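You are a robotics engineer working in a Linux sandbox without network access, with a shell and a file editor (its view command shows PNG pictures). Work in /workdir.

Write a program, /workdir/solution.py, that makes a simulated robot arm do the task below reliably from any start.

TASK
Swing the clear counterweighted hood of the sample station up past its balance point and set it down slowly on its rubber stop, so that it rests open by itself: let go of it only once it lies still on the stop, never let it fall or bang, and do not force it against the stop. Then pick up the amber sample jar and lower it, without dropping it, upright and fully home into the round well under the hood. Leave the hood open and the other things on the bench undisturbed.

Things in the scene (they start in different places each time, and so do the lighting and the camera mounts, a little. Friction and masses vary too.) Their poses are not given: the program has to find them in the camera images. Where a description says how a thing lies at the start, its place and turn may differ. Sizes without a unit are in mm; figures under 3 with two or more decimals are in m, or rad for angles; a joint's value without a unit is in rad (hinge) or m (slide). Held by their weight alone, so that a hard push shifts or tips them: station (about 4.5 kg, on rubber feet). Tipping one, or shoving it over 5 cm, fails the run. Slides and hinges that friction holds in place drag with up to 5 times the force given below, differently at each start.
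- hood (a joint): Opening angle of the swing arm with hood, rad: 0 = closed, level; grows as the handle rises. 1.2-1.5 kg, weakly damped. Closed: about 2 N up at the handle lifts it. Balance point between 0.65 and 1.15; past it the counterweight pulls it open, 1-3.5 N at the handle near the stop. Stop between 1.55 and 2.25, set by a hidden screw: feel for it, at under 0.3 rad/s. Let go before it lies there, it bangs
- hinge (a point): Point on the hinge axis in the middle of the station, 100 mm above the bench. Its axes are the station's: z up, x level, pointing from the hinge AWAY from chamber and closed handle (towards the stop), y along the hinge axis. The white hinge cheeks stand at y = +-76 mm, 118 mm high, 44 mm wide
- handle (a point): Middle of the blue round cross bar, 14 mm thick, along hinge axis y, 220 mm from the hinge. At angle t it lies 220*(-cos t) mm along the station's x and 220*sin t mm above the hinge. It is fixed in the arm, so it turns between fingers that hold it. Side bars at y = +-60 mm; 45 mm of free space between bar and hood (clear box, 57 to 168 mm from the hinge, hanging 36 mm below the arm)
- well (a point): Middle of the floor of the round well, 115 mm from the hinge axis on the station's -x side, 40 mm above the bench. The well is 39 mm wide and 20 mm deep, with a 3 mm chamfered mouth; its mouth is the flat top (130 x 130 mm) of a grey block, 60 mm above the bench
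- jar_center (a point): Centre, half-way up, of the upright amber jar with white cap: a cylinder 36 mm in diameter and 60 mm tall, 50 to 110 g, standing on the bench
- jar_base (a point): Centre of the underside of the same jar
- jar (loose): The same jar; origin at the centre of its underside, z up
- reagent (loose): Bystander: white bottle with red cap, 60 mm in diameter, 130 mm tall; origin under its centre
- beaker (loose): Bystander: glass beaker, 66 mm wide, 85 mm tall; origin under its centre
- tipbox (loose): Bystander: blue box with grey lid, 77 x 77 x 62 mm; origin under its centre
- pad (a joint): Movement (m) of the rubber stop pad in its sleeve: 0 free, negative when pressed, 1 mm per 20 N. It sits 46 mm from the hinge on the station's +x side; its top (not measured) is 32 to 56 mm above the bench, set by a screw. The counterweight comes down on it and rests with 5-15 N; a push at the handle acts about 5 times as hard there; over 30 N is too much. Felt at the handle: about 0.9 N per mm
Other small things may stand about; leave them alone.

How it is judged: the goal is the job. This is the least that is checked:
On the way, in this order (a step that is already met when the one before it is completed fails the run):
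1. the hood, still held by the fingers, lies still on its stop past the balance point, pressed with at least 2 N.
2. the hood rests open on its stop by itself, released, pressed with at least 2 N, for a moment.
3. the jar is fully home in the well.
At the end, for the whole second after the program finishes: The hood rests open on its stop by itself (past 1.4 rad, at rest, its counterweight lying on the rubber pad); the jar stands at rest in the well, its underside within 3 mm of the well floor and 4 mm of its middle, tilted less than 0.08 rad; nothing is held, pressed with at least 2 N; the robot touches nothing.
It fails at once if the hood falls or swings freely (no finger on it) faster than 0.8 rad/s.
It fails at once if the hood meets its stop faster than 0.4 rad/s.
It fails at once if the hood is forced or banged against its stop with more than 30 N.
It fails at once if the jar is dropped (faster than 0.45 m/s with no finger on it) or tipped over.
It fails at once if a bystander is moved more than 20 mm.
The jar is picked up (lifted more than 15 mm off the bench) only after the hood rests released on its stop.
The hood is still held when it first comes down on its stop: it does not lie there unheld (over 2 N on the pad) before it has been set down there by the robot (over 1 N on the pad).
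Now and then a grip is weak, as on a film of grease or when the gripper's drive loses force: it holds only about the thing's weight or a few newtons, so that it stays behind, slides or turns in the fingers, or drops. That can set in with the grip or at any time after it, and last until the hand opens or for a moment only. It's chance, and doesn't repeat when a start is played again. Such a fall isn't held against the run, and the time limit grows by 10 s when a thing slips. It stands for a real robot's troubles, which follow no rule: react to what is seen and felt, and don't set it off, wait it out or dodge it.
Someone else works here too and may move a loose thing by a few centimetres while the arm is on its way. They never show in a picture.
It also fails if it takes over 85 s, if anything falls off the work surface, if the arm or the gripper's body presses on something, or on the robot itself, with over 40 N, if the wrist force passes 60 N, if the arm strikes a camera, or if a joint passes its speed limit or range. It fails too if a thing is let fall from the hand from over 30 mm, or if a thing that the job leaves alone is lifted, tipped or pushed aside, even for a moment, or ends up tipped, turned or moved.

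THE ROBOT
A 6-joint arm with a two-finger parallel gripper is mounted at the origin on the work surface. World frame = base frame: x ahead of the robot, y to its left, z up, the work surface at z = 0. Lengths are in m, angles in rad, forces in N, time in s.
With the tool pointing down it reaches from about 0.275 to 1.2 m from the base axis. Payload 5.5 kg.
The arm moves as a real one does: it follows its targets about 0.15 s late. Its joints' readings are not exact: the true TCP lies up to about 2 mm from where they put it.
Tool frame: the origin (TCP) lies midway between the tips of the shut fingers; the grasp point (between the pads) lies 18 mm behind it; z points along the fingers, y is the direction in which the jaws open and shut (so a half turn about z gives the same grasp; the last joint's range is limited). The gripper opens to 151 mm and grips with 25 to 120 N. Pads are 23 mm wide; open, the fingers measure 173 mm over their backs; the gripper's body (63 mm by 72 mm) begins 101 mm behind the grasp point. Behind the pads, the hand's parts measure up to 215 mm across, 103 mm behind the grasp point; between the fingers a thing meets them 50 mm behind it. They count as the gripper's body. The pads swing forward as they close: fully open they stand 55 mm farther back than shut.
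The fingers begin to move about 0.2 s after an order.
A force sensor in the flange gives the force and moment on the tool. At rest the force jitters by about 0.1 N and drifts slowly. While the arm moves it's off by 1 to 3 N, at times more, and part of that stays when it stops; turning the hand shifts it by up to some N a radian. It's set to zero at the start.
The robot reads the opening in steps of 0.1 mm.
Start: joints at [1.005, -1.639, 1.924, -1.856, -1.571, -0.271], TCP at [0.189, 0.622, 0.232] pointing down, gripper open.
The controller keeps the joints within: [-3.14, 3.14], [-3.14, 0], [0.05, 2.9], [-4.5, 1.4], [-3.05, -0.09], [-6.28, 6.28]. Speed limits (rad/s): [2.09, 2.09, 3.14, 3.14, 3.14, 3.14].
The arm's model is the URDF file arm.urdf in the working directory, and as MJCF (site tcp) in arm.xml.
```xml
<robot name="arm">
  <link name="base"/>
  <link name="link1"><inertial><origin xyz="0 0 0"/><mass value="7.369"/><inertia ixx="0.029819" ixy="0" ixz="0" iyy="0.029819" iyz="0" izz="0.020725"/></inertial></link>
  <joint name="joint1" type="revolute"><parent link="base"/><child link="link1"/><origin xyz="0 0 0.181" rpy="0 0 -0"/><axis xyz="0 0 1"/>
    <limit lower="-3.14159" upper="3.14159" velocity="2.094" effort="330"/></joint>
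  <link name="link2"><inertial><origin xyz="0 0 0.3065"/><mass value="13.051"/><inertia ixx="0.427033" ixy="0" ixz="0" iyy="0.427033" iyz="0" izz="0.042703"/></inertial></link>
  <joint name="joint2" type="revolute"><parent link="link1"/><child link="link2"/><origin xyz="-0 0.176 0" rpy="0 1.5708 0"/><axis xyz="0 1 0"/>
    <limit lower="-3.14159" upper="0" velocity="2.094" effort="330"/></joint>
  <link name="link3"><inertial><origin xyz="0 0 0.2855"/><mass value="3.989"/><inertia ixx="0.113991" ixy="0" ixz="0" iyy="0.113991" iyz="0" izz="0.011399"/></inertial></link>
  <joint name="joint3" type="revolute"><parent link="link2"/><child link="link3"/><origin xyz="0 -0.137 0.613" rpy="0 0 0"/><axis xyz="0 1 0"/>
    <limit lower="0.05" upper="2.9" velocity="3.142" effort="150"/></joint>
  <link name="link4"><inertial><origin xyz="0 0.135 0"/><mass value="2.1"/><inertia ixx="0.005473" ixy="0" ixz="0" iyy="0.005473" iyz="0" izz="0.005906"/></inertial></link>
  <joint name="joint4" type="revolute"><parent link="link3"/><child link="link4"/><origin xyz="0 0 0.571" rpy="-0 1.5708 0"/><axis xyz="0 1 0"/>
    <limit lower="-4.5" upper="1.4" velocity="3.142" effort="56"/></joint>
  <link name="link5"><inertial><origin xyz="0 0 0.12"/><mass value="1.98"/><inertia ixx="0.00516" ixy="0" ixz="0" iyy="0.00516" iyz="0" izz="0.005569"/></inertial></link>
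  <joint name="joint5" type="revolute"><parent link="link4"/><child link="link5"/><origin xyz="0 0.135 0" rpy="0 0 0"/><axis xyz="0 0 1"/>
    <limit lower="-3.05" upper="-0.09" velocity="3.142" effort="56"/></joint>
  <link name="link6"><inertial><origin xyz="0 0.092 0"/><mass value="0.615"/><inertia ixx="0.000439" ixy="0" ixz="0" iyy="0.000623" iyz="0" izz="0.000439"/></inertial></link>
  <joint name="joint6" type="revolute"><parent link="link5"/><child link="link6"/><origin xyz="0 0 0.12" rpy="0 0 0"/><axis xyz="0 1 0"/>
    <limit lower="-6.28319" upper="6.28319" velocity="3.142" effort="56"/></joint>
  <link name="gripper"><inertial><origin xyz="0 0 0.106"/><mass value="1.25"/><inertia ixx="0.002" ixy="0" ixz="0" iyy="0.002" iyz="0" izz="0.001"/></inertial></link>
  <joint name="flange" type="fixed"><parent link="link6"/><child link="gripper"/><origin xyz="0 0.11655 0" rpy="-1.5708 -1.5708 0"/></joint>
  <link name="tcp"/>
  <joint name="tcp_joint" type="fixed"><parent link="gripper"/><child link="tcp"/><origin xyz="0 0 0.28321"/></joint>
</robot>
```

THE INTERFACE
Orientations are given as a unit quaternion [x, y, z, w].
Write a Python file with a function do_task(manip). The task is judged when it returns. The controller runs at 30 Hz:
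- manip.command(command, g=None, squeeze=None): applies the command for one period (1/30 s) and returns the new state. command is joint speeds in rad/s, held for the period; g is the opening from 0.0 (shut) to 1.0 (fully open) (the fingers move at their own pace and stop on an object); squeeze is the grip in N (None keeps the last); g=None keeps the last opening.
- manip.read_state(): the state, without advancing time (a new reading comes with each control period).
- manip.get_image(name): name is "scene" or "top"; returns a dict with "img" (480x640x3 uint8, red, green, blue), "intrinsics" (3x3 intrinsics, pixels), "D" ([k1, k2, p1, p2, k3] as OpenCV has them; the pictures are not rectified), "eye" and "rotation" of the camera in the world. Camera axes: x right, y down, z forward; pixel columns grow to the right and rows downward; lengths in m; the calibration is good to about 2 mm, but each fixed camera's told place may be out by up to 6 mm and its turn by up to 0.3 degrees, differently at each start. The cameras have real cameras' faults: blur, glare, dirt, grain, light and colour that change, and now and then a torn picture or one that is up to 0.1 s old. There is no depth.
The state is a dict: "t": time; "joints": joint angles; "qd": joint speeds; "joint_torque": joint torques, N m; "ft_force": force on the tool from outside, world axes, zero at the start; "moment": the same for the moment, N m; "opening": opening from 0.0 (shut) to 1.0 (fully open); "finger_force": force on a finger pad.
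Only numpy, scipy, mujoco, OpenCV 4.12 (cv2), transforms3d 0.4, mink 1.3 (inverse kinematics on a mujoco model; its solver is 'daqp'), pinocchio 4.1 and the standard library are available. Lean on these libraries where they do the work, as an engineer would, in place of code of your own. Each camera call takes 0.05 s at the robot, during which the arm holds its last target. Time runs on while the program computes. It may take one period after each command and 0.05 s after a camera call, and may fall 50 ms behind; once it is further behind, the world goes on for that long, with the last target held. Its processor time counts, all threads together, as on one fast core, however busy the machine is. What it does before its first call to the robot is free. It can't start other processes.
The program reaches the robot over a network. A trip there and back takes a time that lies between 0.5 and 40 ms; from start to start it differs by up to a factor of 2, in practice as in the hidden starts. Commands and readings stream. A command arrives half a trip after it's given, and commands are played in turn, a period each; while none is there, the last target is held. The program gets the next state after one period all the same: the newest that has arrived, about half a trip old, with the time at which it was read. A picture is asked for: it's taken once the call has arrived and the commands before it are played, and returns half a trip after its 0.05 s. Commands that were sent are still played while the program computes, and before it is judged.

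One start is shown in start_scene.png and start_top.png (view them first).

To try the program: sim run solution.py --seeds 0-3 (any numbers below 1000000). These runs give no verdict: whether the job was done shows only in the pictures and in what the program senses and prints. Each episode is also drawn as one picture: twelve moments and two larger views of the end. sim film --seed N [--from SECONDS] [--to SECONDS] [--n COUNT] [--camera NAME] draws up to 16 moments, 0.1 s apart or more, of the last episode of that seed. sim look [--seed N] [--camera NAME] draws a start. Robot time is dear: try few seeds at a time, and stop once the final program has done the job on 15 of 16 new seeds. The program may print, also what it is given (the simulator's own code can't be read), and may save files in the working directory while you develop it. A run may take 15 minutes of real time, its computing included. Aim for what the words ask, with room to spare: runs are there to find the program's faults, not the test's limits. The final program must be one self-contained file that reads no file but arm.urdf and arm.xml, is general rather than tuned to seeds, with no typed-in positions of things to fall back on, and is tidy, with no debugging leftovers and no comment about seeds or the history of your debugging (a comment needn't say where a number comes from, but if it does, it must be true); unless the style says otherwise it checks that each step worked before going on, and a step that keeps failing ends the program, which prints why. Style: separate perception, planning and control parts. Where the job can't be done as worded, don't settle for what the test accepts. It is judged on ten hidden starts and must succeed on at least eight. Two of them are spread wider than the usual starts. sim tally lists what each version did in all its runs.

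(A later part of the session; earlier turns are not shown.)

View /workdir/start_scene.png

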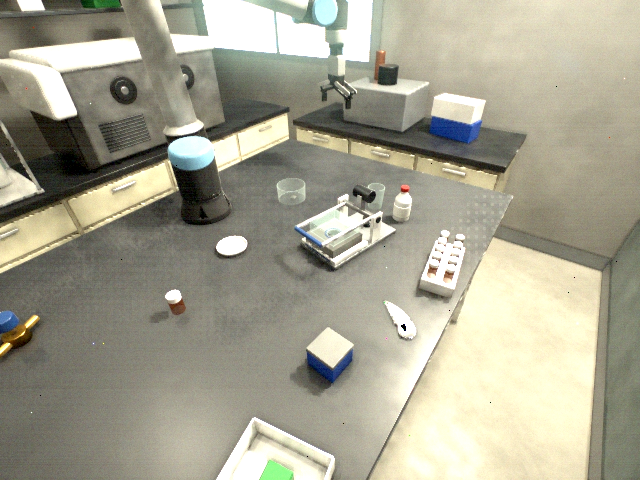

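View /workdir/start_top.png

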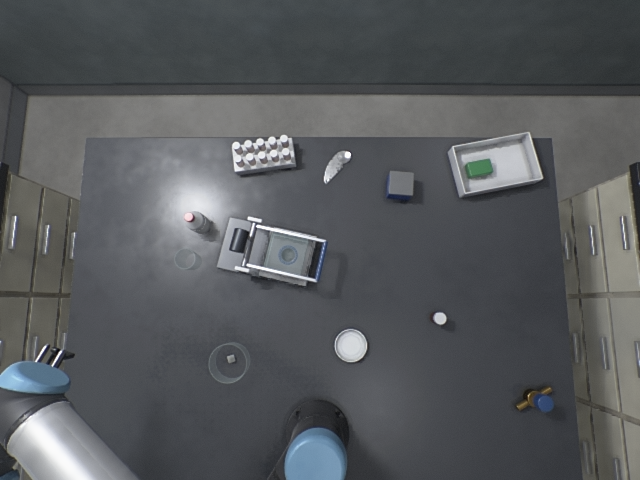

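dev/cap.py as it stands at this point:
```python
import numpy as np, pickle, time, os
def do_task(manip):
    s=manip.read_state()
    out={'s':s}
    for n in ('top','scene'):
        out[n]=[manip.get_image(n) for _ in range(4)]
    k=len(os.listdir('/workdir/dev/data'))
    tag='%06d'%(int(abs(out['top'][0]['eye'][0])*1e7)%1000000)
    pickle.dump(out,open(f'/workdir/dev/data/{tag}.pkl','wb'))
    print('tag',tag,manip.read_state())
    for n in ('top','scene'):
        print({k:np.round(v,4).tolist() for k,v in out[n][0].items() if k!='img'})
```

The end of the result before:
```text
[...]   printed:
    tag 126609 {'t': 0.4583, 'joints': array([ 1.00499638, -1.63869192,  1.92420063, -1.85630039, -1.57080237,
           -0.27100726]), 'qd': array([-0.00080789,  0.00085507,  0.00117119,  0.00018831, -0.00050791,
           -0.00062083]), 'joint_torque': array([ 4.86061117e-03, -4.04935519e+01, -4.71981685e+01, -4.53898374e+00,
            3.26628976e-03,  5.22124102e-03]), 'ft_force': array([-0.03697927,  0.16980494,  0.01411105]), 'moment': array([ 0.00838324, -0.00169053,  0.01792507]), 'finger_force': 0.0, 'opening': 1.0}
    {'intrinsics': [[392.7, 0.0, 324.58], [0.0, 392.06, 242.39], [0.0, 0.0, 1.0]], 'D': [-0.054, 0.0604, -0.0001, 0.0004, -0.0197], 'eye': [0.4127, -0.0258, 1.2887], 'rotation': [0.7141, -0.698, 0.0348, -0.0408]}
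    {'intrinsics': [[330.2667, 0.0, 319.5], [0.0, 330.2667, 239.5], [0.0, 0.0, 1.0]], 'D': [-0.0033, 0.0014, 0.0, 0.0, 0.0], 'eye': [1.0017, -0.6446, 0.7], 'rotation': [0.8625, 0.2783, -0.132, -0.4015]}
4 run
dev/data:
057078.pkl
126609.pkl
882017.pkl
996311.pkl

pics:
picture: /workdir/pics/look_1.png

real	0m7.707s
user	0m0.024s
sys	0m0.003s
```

```bash
cd /workdir; sim run dev/cap.py --seeds 4-19 | grep -E "^seed|tag" | cut -c1-20 | paste - - | tee dev/tags.txt; cat > dev/ren.py <<'E'
import os,re
m={'057078':0,'882017':1,'996311':2,'126609':3}
for l in open('dev/tags.txt'):
    a=re.match(r'seed (\d+):.*tag (\d+)',l); m[a[2]]=int(a[1])
for t,s in m.items():
    if os.path.exists(f'dev/data/{t}.pkl'): os.rename(f'dev/data/{t}.pkl',f'dev/data/s{s}.pkl')
E
python dev/ren.py; python -c "
import cv2,pickle,numpy as np
for n in ('top','scene'):
  for b in range(2):
    ims=[pickle.load(open(f'dev/data/s{s}.pkl','rb'))[n][0]['img'][:,:,::-1] for s in range(b*9,b*9+9)]
    cv2.imwrite(f'/tmp/m_{n}{b}.png',np.vstack([np.hstack(ims[i*3:i*3+3]) for i in range(3)]))
"
```

View /tmp/m_top0.png

View /tmp/m_scene0.png

View /tmp/m_top1.png

View /tmp/m_scene1.png

```text
seed 4: ran (1.74 s)	    tag 892578 {'t':
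seed 5: ran (1.74 s)	    tag 981550 {'t':
seed 6: ran (1.76 s)	    tag 253217 {'t':
seed 7: ran (1.77 s)	    tag 849980 {'t':
seed 8: ran (1.77 s)	    tag 201546 {'t':
seed 9: ran (1.77 s)	    tag 985677 {'t':
seed 10: ran (1.77 s	    tag 250085 {'t':
seed 11: ran (1.77 s	    tag 951634 {'t':
seed 12: ran (1.74 s	    tag 077897 {'t':
seed 13: ran (1.76 s	    tag 224891 {'t':
seed 14: ran (1.77 s	    tag 193565 {'t':
seed 15: ran (1.75 s	    tag 956205 {'t':
seed 16: ran (1.74 s	    tag 991115 {'t':
seed 17: ran (1.76 s	    tag 262139 {'t':
seed 18: ran (1.77 s	    tag 088564 {'t':
seed 19: ran (1.76 s	    tag 217746 {'t':
```

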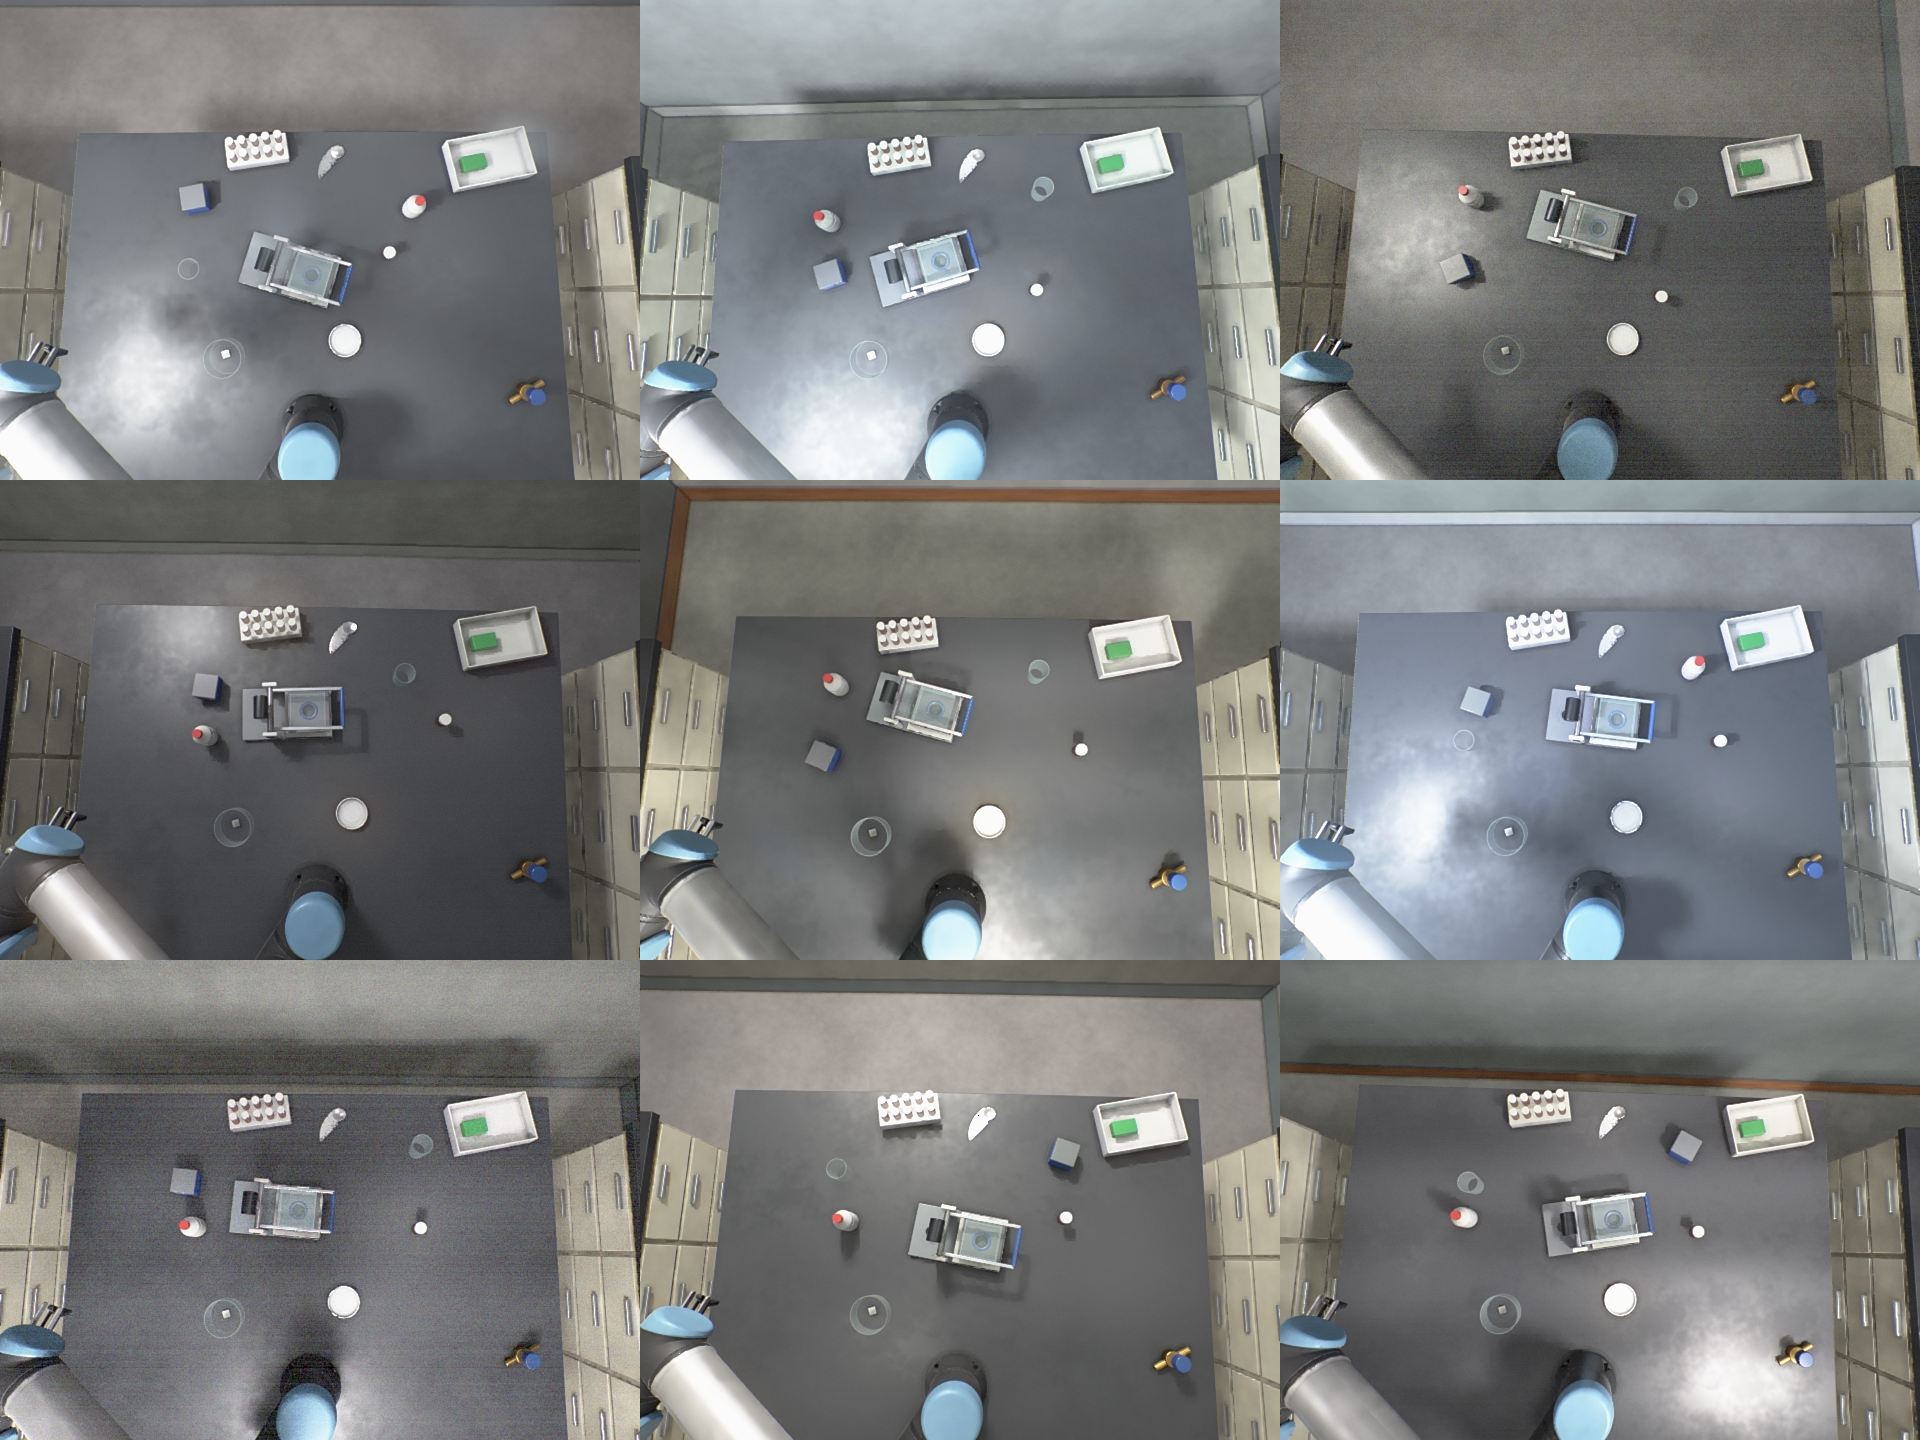

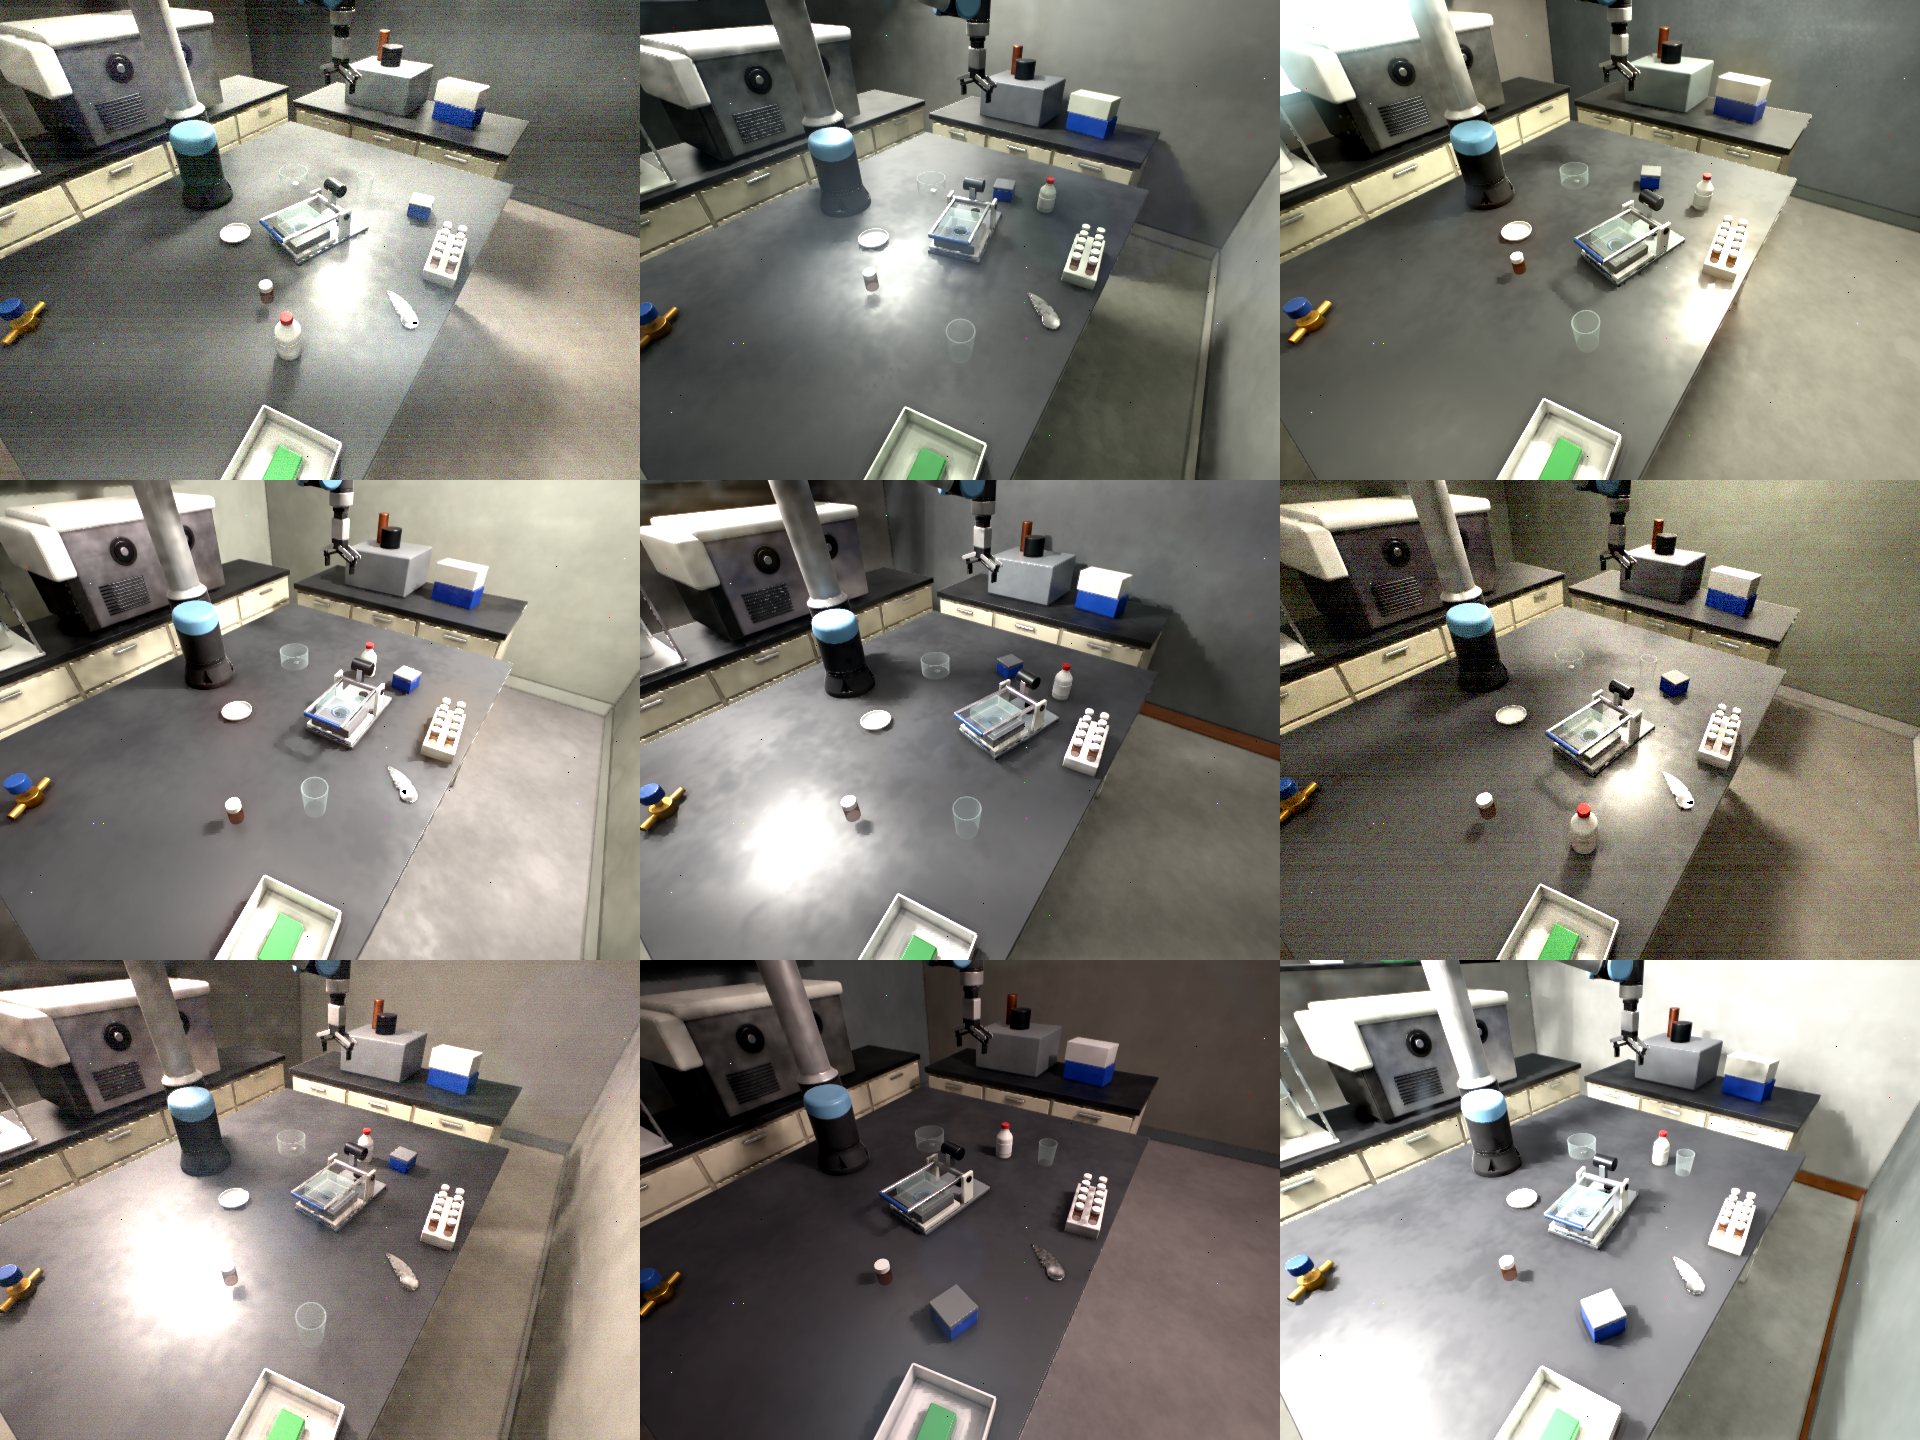

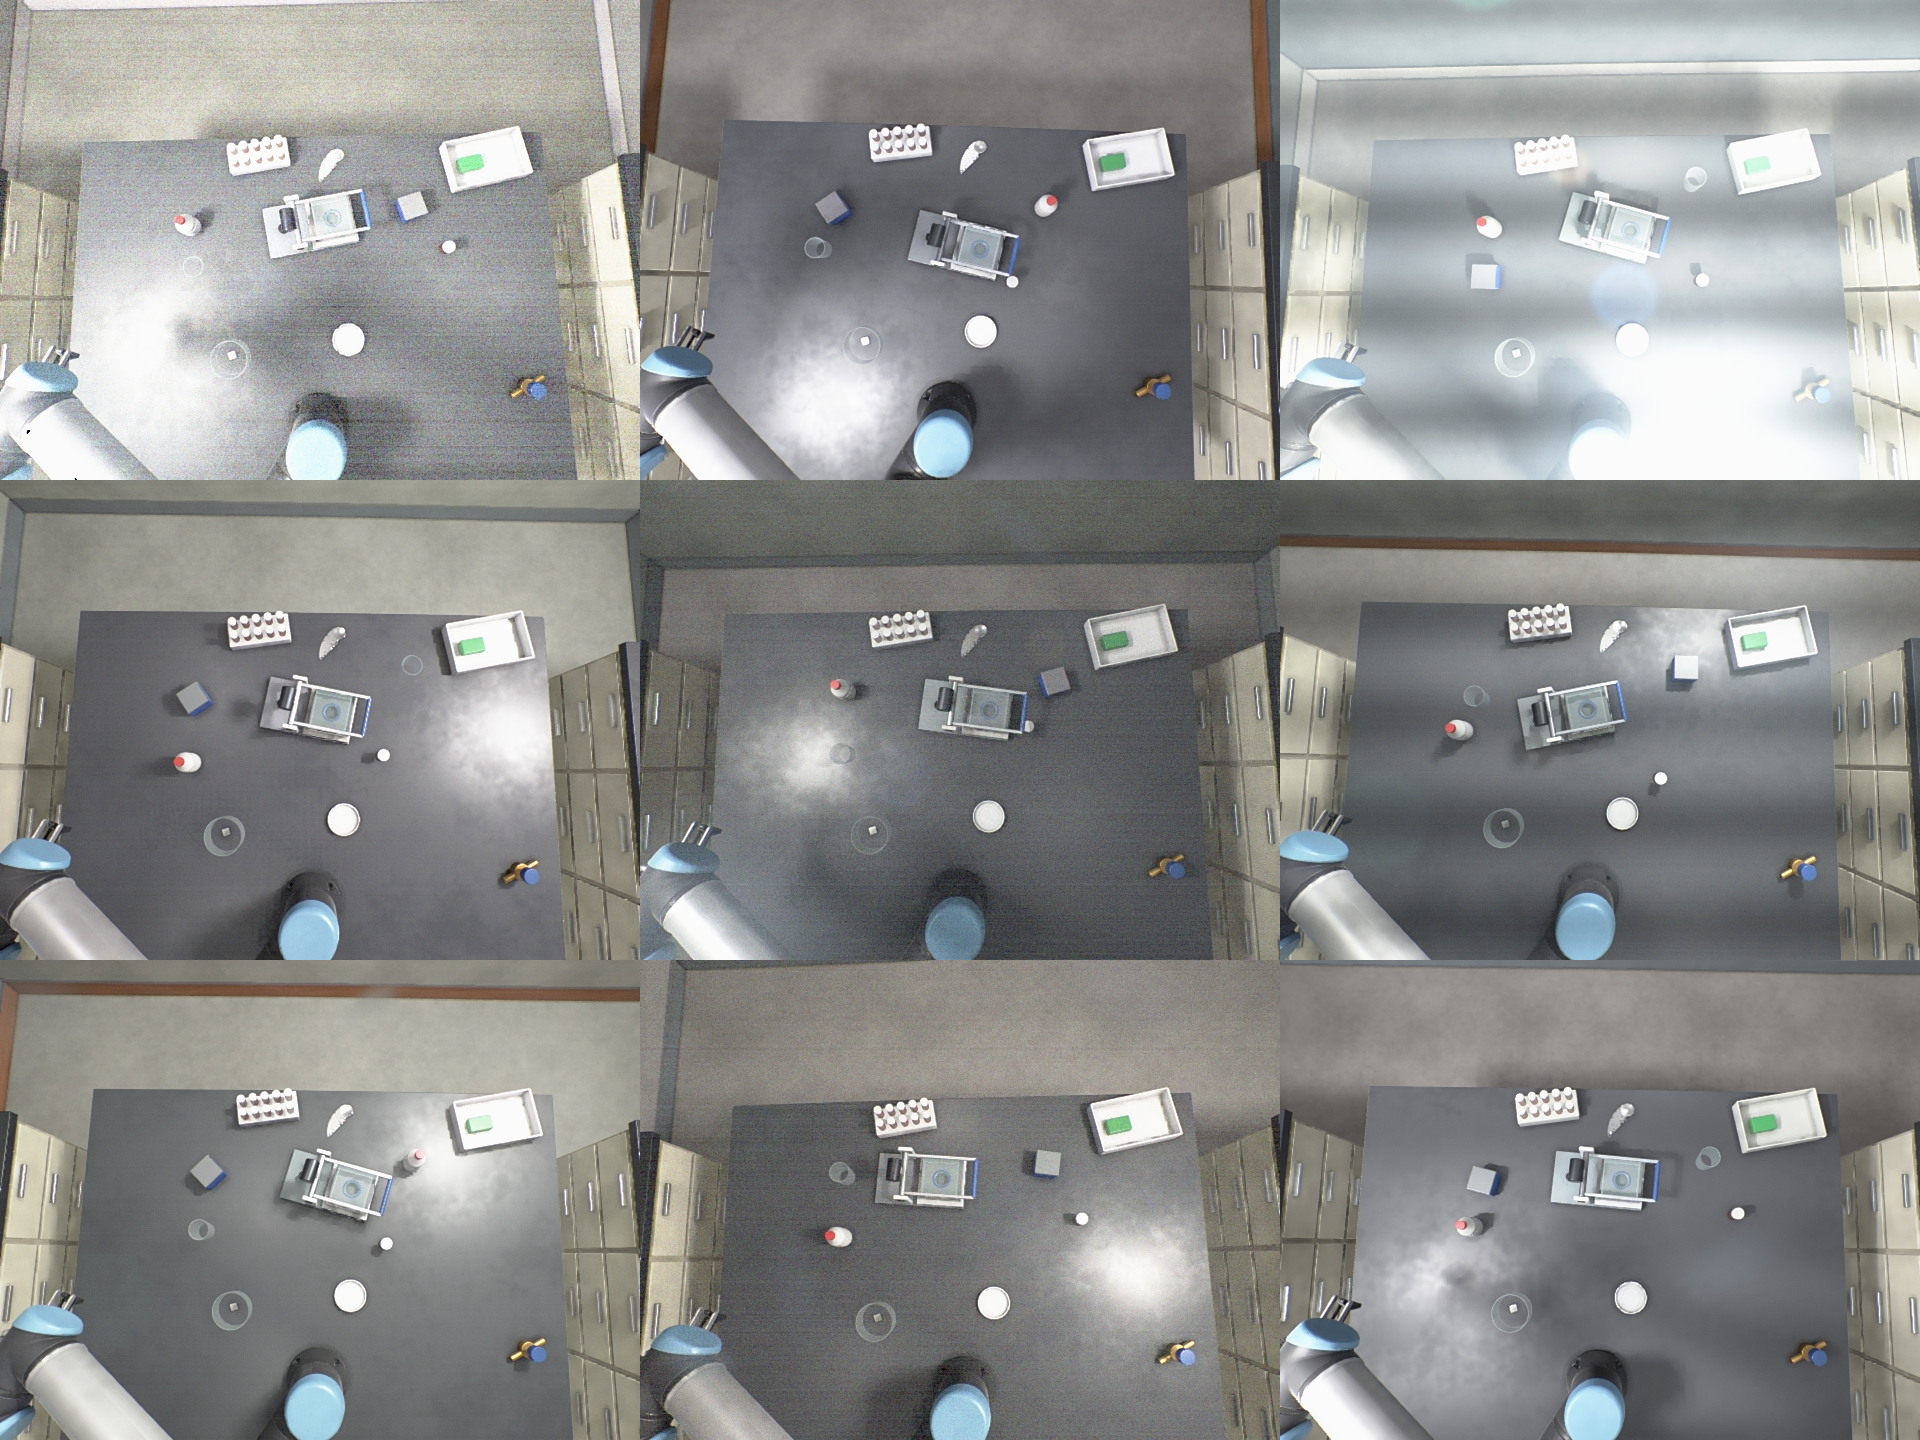

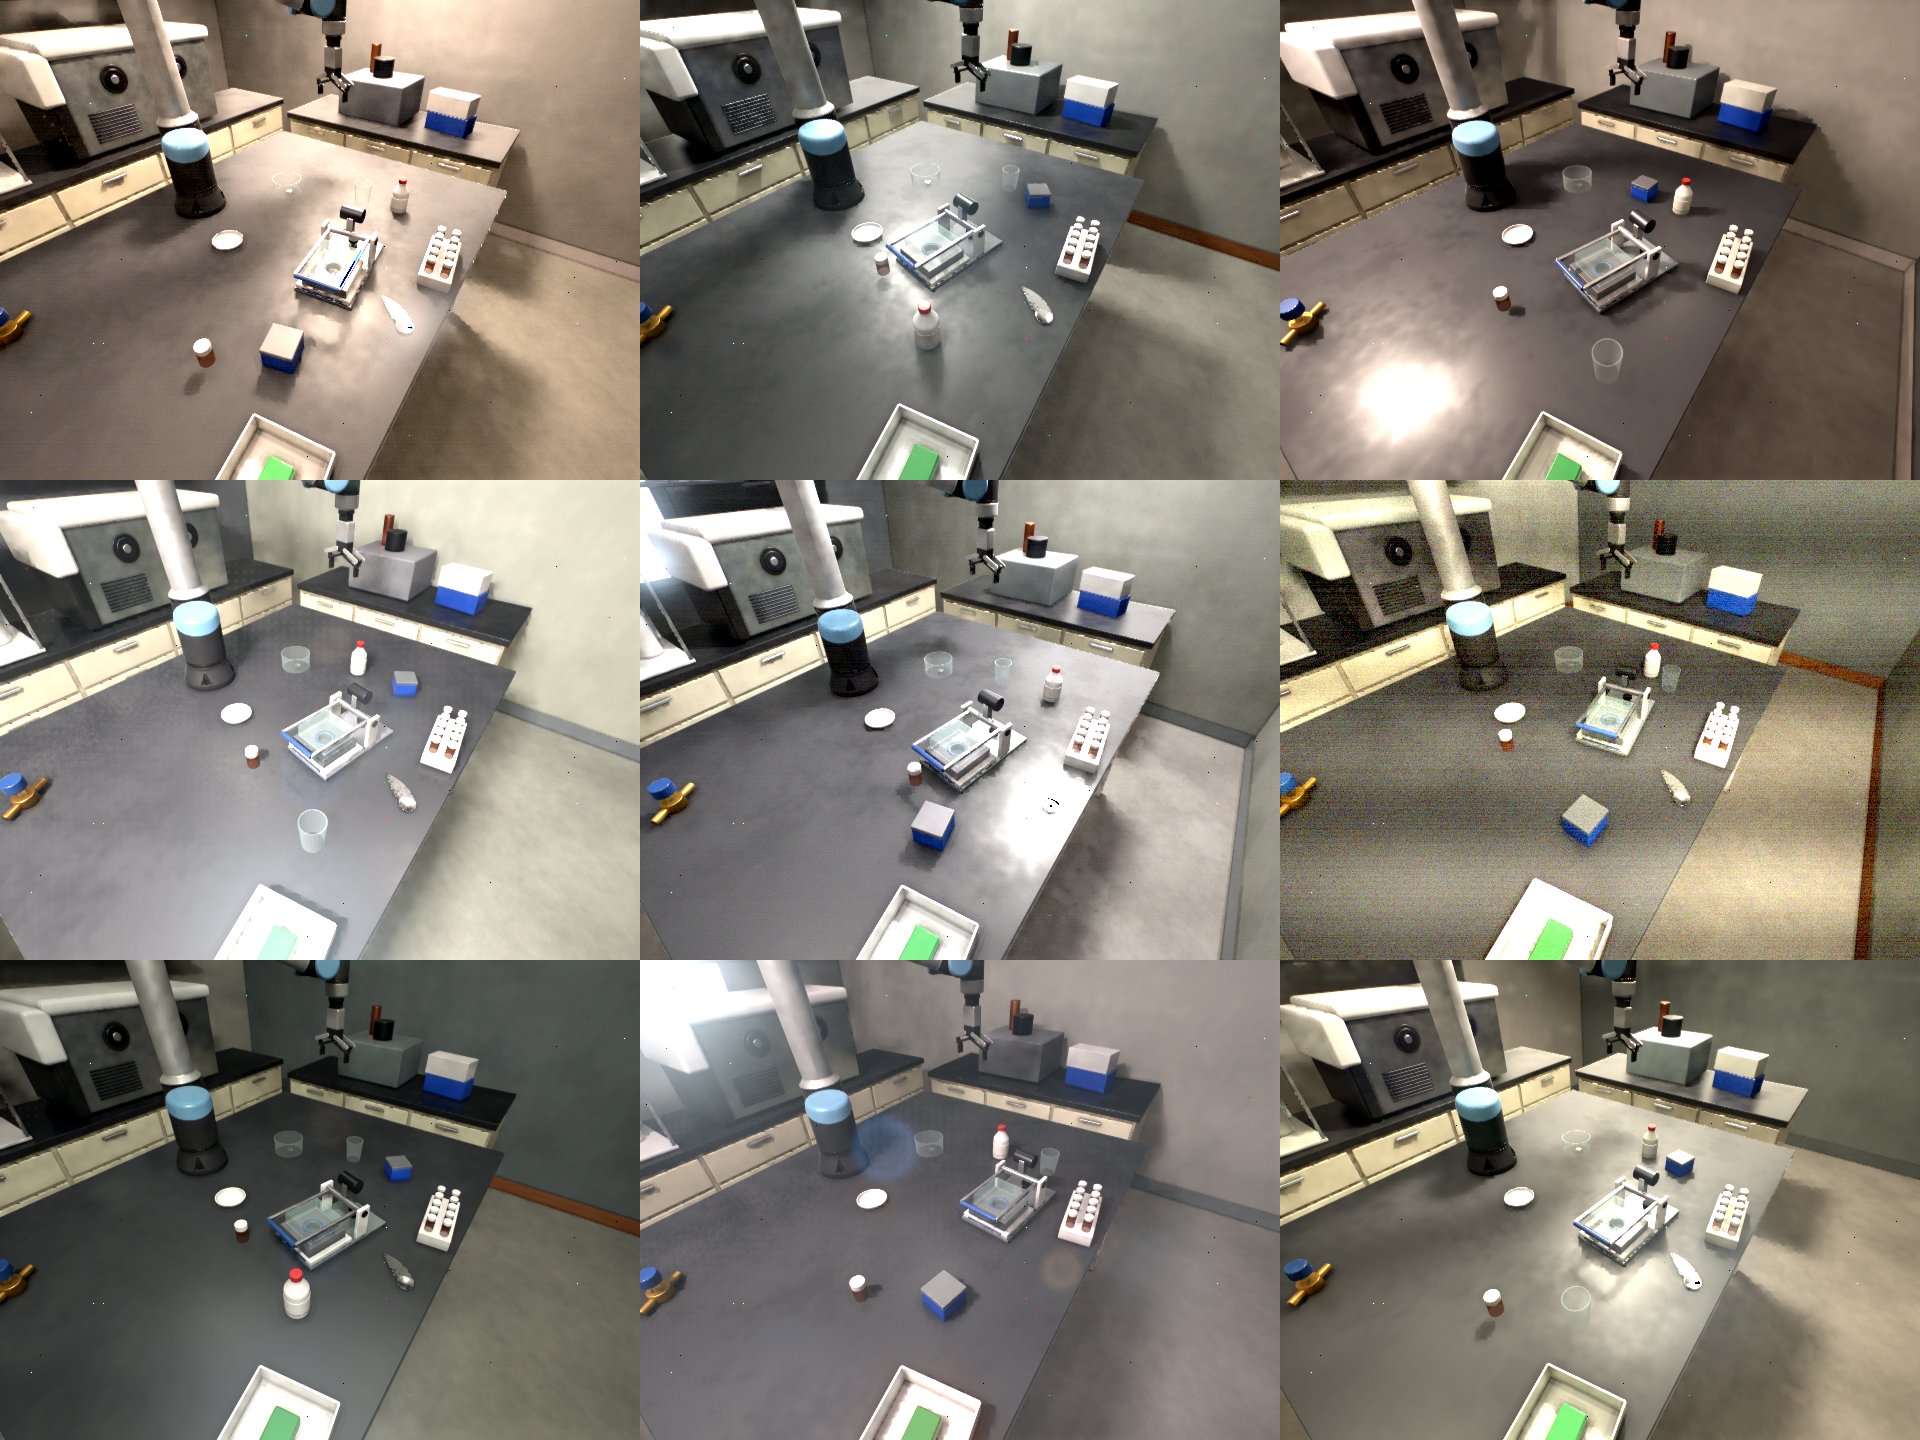

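```bash
cd /workdir; cat > dev/p0.py <<'E'
import numpy as np, cv2, pickle, time
from scipy.spatial.transform import Rotation
from scipy.optimize import minimize
from scipy.ndimage import map_coordinates
class View:
    def __init__(s,shots):
        f=shots[0]
        s.K=np.array(f['intrinsics'],float); s.D=np.array(f['D'],float); s.eye=np.array(f['eye'],float)
        s.R=Rotation.from_quat(f['rotation']).as_matrix()
        s.img=np.median([x['img'] for x in shots],axis=0).astype(np.float32)
        im=s.img
        s.lum=im.mean(2)/255
        s.blue=(im[...,2]-im[...,0])/(im[...,2]+im[...,0]+40)
    def project(s,P):
        P=np.asarray(P,float); c=(P-s.eye)@s.R
        x,y=c[...,0]/c[...,2],c[...,1]/c[...,2]; r2=x*x+y*y; k1,k2,p1,p2,k3=s.D
        f=1+r2*(k1+r2*(k2+r2*k3))
        return np.stack([s.K[0,0]*(x*f+2*p1*x*y+p2*(r2+2*x*x))+s.K[0,2], s.K[1,1]*(y*f+p1*(r2+2*y*y)+2*p2*x*y)+s.K[1,2]],-1)
    def sample(s,ch,P):
        uv=s.project(P); return map_coordinates(ch,[uv[...,1],uv[...,0]],order=1,mode='nearest')
    def warp(s,ch,P,i=cv2.INTER_LINEAR):
        uv=s.project(P).astype(np.float32); return cv2.remap(ch,uv,None,i,borderMode=cv2.BORDER_REPLICATE)
def load(k):
    d=pickle.load(open(f'/workdir/dev/data/s{k}.pkl','rb')); return View(d['top']),View(d['scene'])
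def place(p,L):
    c,s=np.cos(p[2]),np.sin(p[2]); return L@np.array([[c,s,0],[-s,c,0],[0,0,1]])+[p[0],p[1],0]
def line(a,b,n): return np.linspace(a,b,n)
H=line([-.22,-.045,.1],[-.22,.045,.1],16); SB=np.vstack([line([-.21,y,.105],[-.02,y,.105],30) for y in(-.06,.06)])
a=np.linspace(0,2*np.pi,32,endpoint=False); U=np.c_[np.cos(a),np.sin(a),0*a]; W=np.array([-.115,0,.06])
def ridge(v,ch,p,P,d): 
    c,l,r=v.sample(ch,place(p,np.stack([P,P+d,P-d]))); return np.mean(c-(l+r)/2)
def score(v,p):
    return ridge(v,v.blue,p,H,np.array([.014,0,0]))*2+ridge(v,v.lum,p,SB,np.array([0,.010,0]))*1.5+2*ridge(v,v.blue,p,W+.026*U,.008*U)
def coarse(v):
    res=.004; xs=np.arange(0.1,1.1,res); ys=np.arange(-.7,.7,res)
    G=np.stack([*np.meshgrid(xs,ys),np.full((len(ys),len(xs)),.1)],-1)
    B=v.warp(v.blue,G); L=v.warp(v.lum,G)
    k=cv2.getStructuringElement(cv2.MORPH_ELLIPSE,(7,7))
    B=cv2.GaussianBlur(cv2.morphologyEx(B,cv2.MORPH_TOPHAT,k),(0,0),1);L=cv2.GaussianBlur(cv2.morphologyEx(L,cv2.MORPH_TOPHAT,k),(0,0),1)
    best=[]
    for yaw in np.radians(np.arange(0,360,4)):
        def ker(P):
            K=np.zeros((81,81),np.float32); q=np.round(place([0,0,yaw],P+[.11,0,0])[:,:2]/res).astype(int)+40
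            np.add.at(K,(q[:,1],q[:,0]),1/len(P)); return np.maximum(cv2.filter2D(B if P is H else L,-1,K),0)
        S=ker(H)*np.sqrt(ker(SB[:30])*ker(SB[30:]))
        i,j=np.unravel_index(S.argmax(),S.shape); best.append((S[i,j],xs[j]+.11*np.cos(yaw),ys[i]+.11*np.sin(yaw),yaw))
    best.sort(reverse=True); return np.array(best[0][1:]),best[0][0],max(b[0] for b in best if abs(b[3]-best[0][3])>.4)
def refine(v,p):
    sc=np.array([.003,.003,.02])
    r=minimize(lambda d:-score(v,p+d*sc),np.zeros(3),method='Nelder-Mead',options=dict(initial_simplex=np.vstack([np.zeros(3),np.eye(3)]),xatol=.02,fatol=1e-4)); return p+r.x*sc,-r.fun
if __name__=='__main__':
    acc={0.1:[],0.06:[]}; poses={}
    for k in range(20):
        t,s=load(k); t0=time.time(); p,a1,a2=coarse(t); t1=time.time(); p,f=refine(t,p); q,g=refine(s,p); poses[k]=p
        print(k,np.round(p,3),round(a1,4),round(a2,4),round(f,2),round(g,2),np.round((place(q,W)-place(p,W))[:2]*1e3,1),np.round(np.degrees(q[2]-p[2]),2),round(t1-t0,2))
        for z in acc:
            G=np.stack([*np.meshgrid(np.arange(-.26,.14,.0005),np.arange(-.12,.12,.0005)),np.full((480,800),z)],-1)
            acc[z].append(t.warp(t.img,place(p,G),cv2.INTER_CUBIC))
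    pickle.dump(poses,open('/tmp/poses.pkl','wb'))
    cv2.imwrite('/tmp/a.png',np.vstack([np.mean(acc[z],0) for z in acc])[:,:,::-1])
    cv2.imwrite('/tmp/b.png',np.vstack([np.hstack([x[::2,::2] for x in acc[.1][i*4:i*4+4]]) for i in range(5)])[:,:,::-1])
E
python dev/p0.py
```

View /tmp/a.png

View /tmp/b.png

```text
0 [0.5   0.113 1.276] 0.0356 0.0053 0.99 0.66 [ 6.2 -4.3] -0.89 0.84
1 [0.476 0.165 1.836] 0.026 0.0063 0.95 0.79 [  4.1 -13.3] 0.06 0.82
2 [0.642 0.094 1.325] 0.0198 0.0052 0.88 1.45 [-8.2  3.7] 0.15 0.82
3 [0.578 0.153 1.611] 0.0428 0.0068 1.17 1.18 [-0.8  0.8] 0.07 0.81
4 [0.636 0.184 1.314] 0.046 0.0079 1.19 0.78 [-3.3  2.7] 0.24 0.82
5 [0.58  0.039 1.43 ] 0.0273 0.0061 0.97 1.67 [-1.5 -3.2] 0.3 0.85
6 [0.553 0.156 1.483] 0.0353 0.0064 0.99 0.79 [0.1 1.2] 0.61 0.84
7 [0.465 0.044 1.4  ] 0.0544 0.0073 1.15 1.71 [-1.3  4.2] 0.46 0.85
8 [0.493 0.038 1.73 ] 0.0471 0.0069 1.15 0.5 [6.1 4.3] -0.33 0.86
9 [0.632 0.055 1.741] 0.0175 0.0052 0.8 0.78 [-1.1  0.4] 0.23 0.8
10 [0.548 0.023 1.355] 0.038 0.0081 1.08 0.91 [0.4 3.9] -0.01 0.78
11 [0.632 0.012 1.282] 0.0084 0.0019 0.53 1.21 [ 2.3 -0.7] 0.24 0.85
12 [0.618 0.059 1.377] 0.033 0.0054 1.14 1.07 [ 4.4 -9.1] -0.26 0.85
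13 [0.616 0.01  1.424] 0.0246 0.0078 1.0 1.3 [-7.4 -2.9] -0.64 0.79
14 [0.557 0.133 1.792] 0.0318 0.0044 1.08 0.85 [-3.1 -2.3] 2.1 0.81
15 [0.627 0.015 1.302] 0.0313 0.0044 0.96 1.13 [ 0.9 -6.8] -0.26 0.8
16 [0.662 0.166 1.475] 0.0427 0.008 1.2 0.83 [6.2 4. ] 0.44 0.8
17 [0.63  0.056 1.487] 0.0383 0.0074 1.18 1.01 [ 6.4 -9. ] 0.21 0.8
18 [0.655 0.08  1.313] 0.0215 0.0044 0.8 0.79 [ 5.3 -6.3] -0.18 0.81
19 [0.488 0.206 1.315] 0.0363 0.005 0.98 0.66 [ 13.  -11.4] -4.11 0.82
[ WARN:0@19.493] global loadsave.cpp:1063 imwrite_ Unsupported depth image for selected encoder is fallbacked to CV_8U.
```

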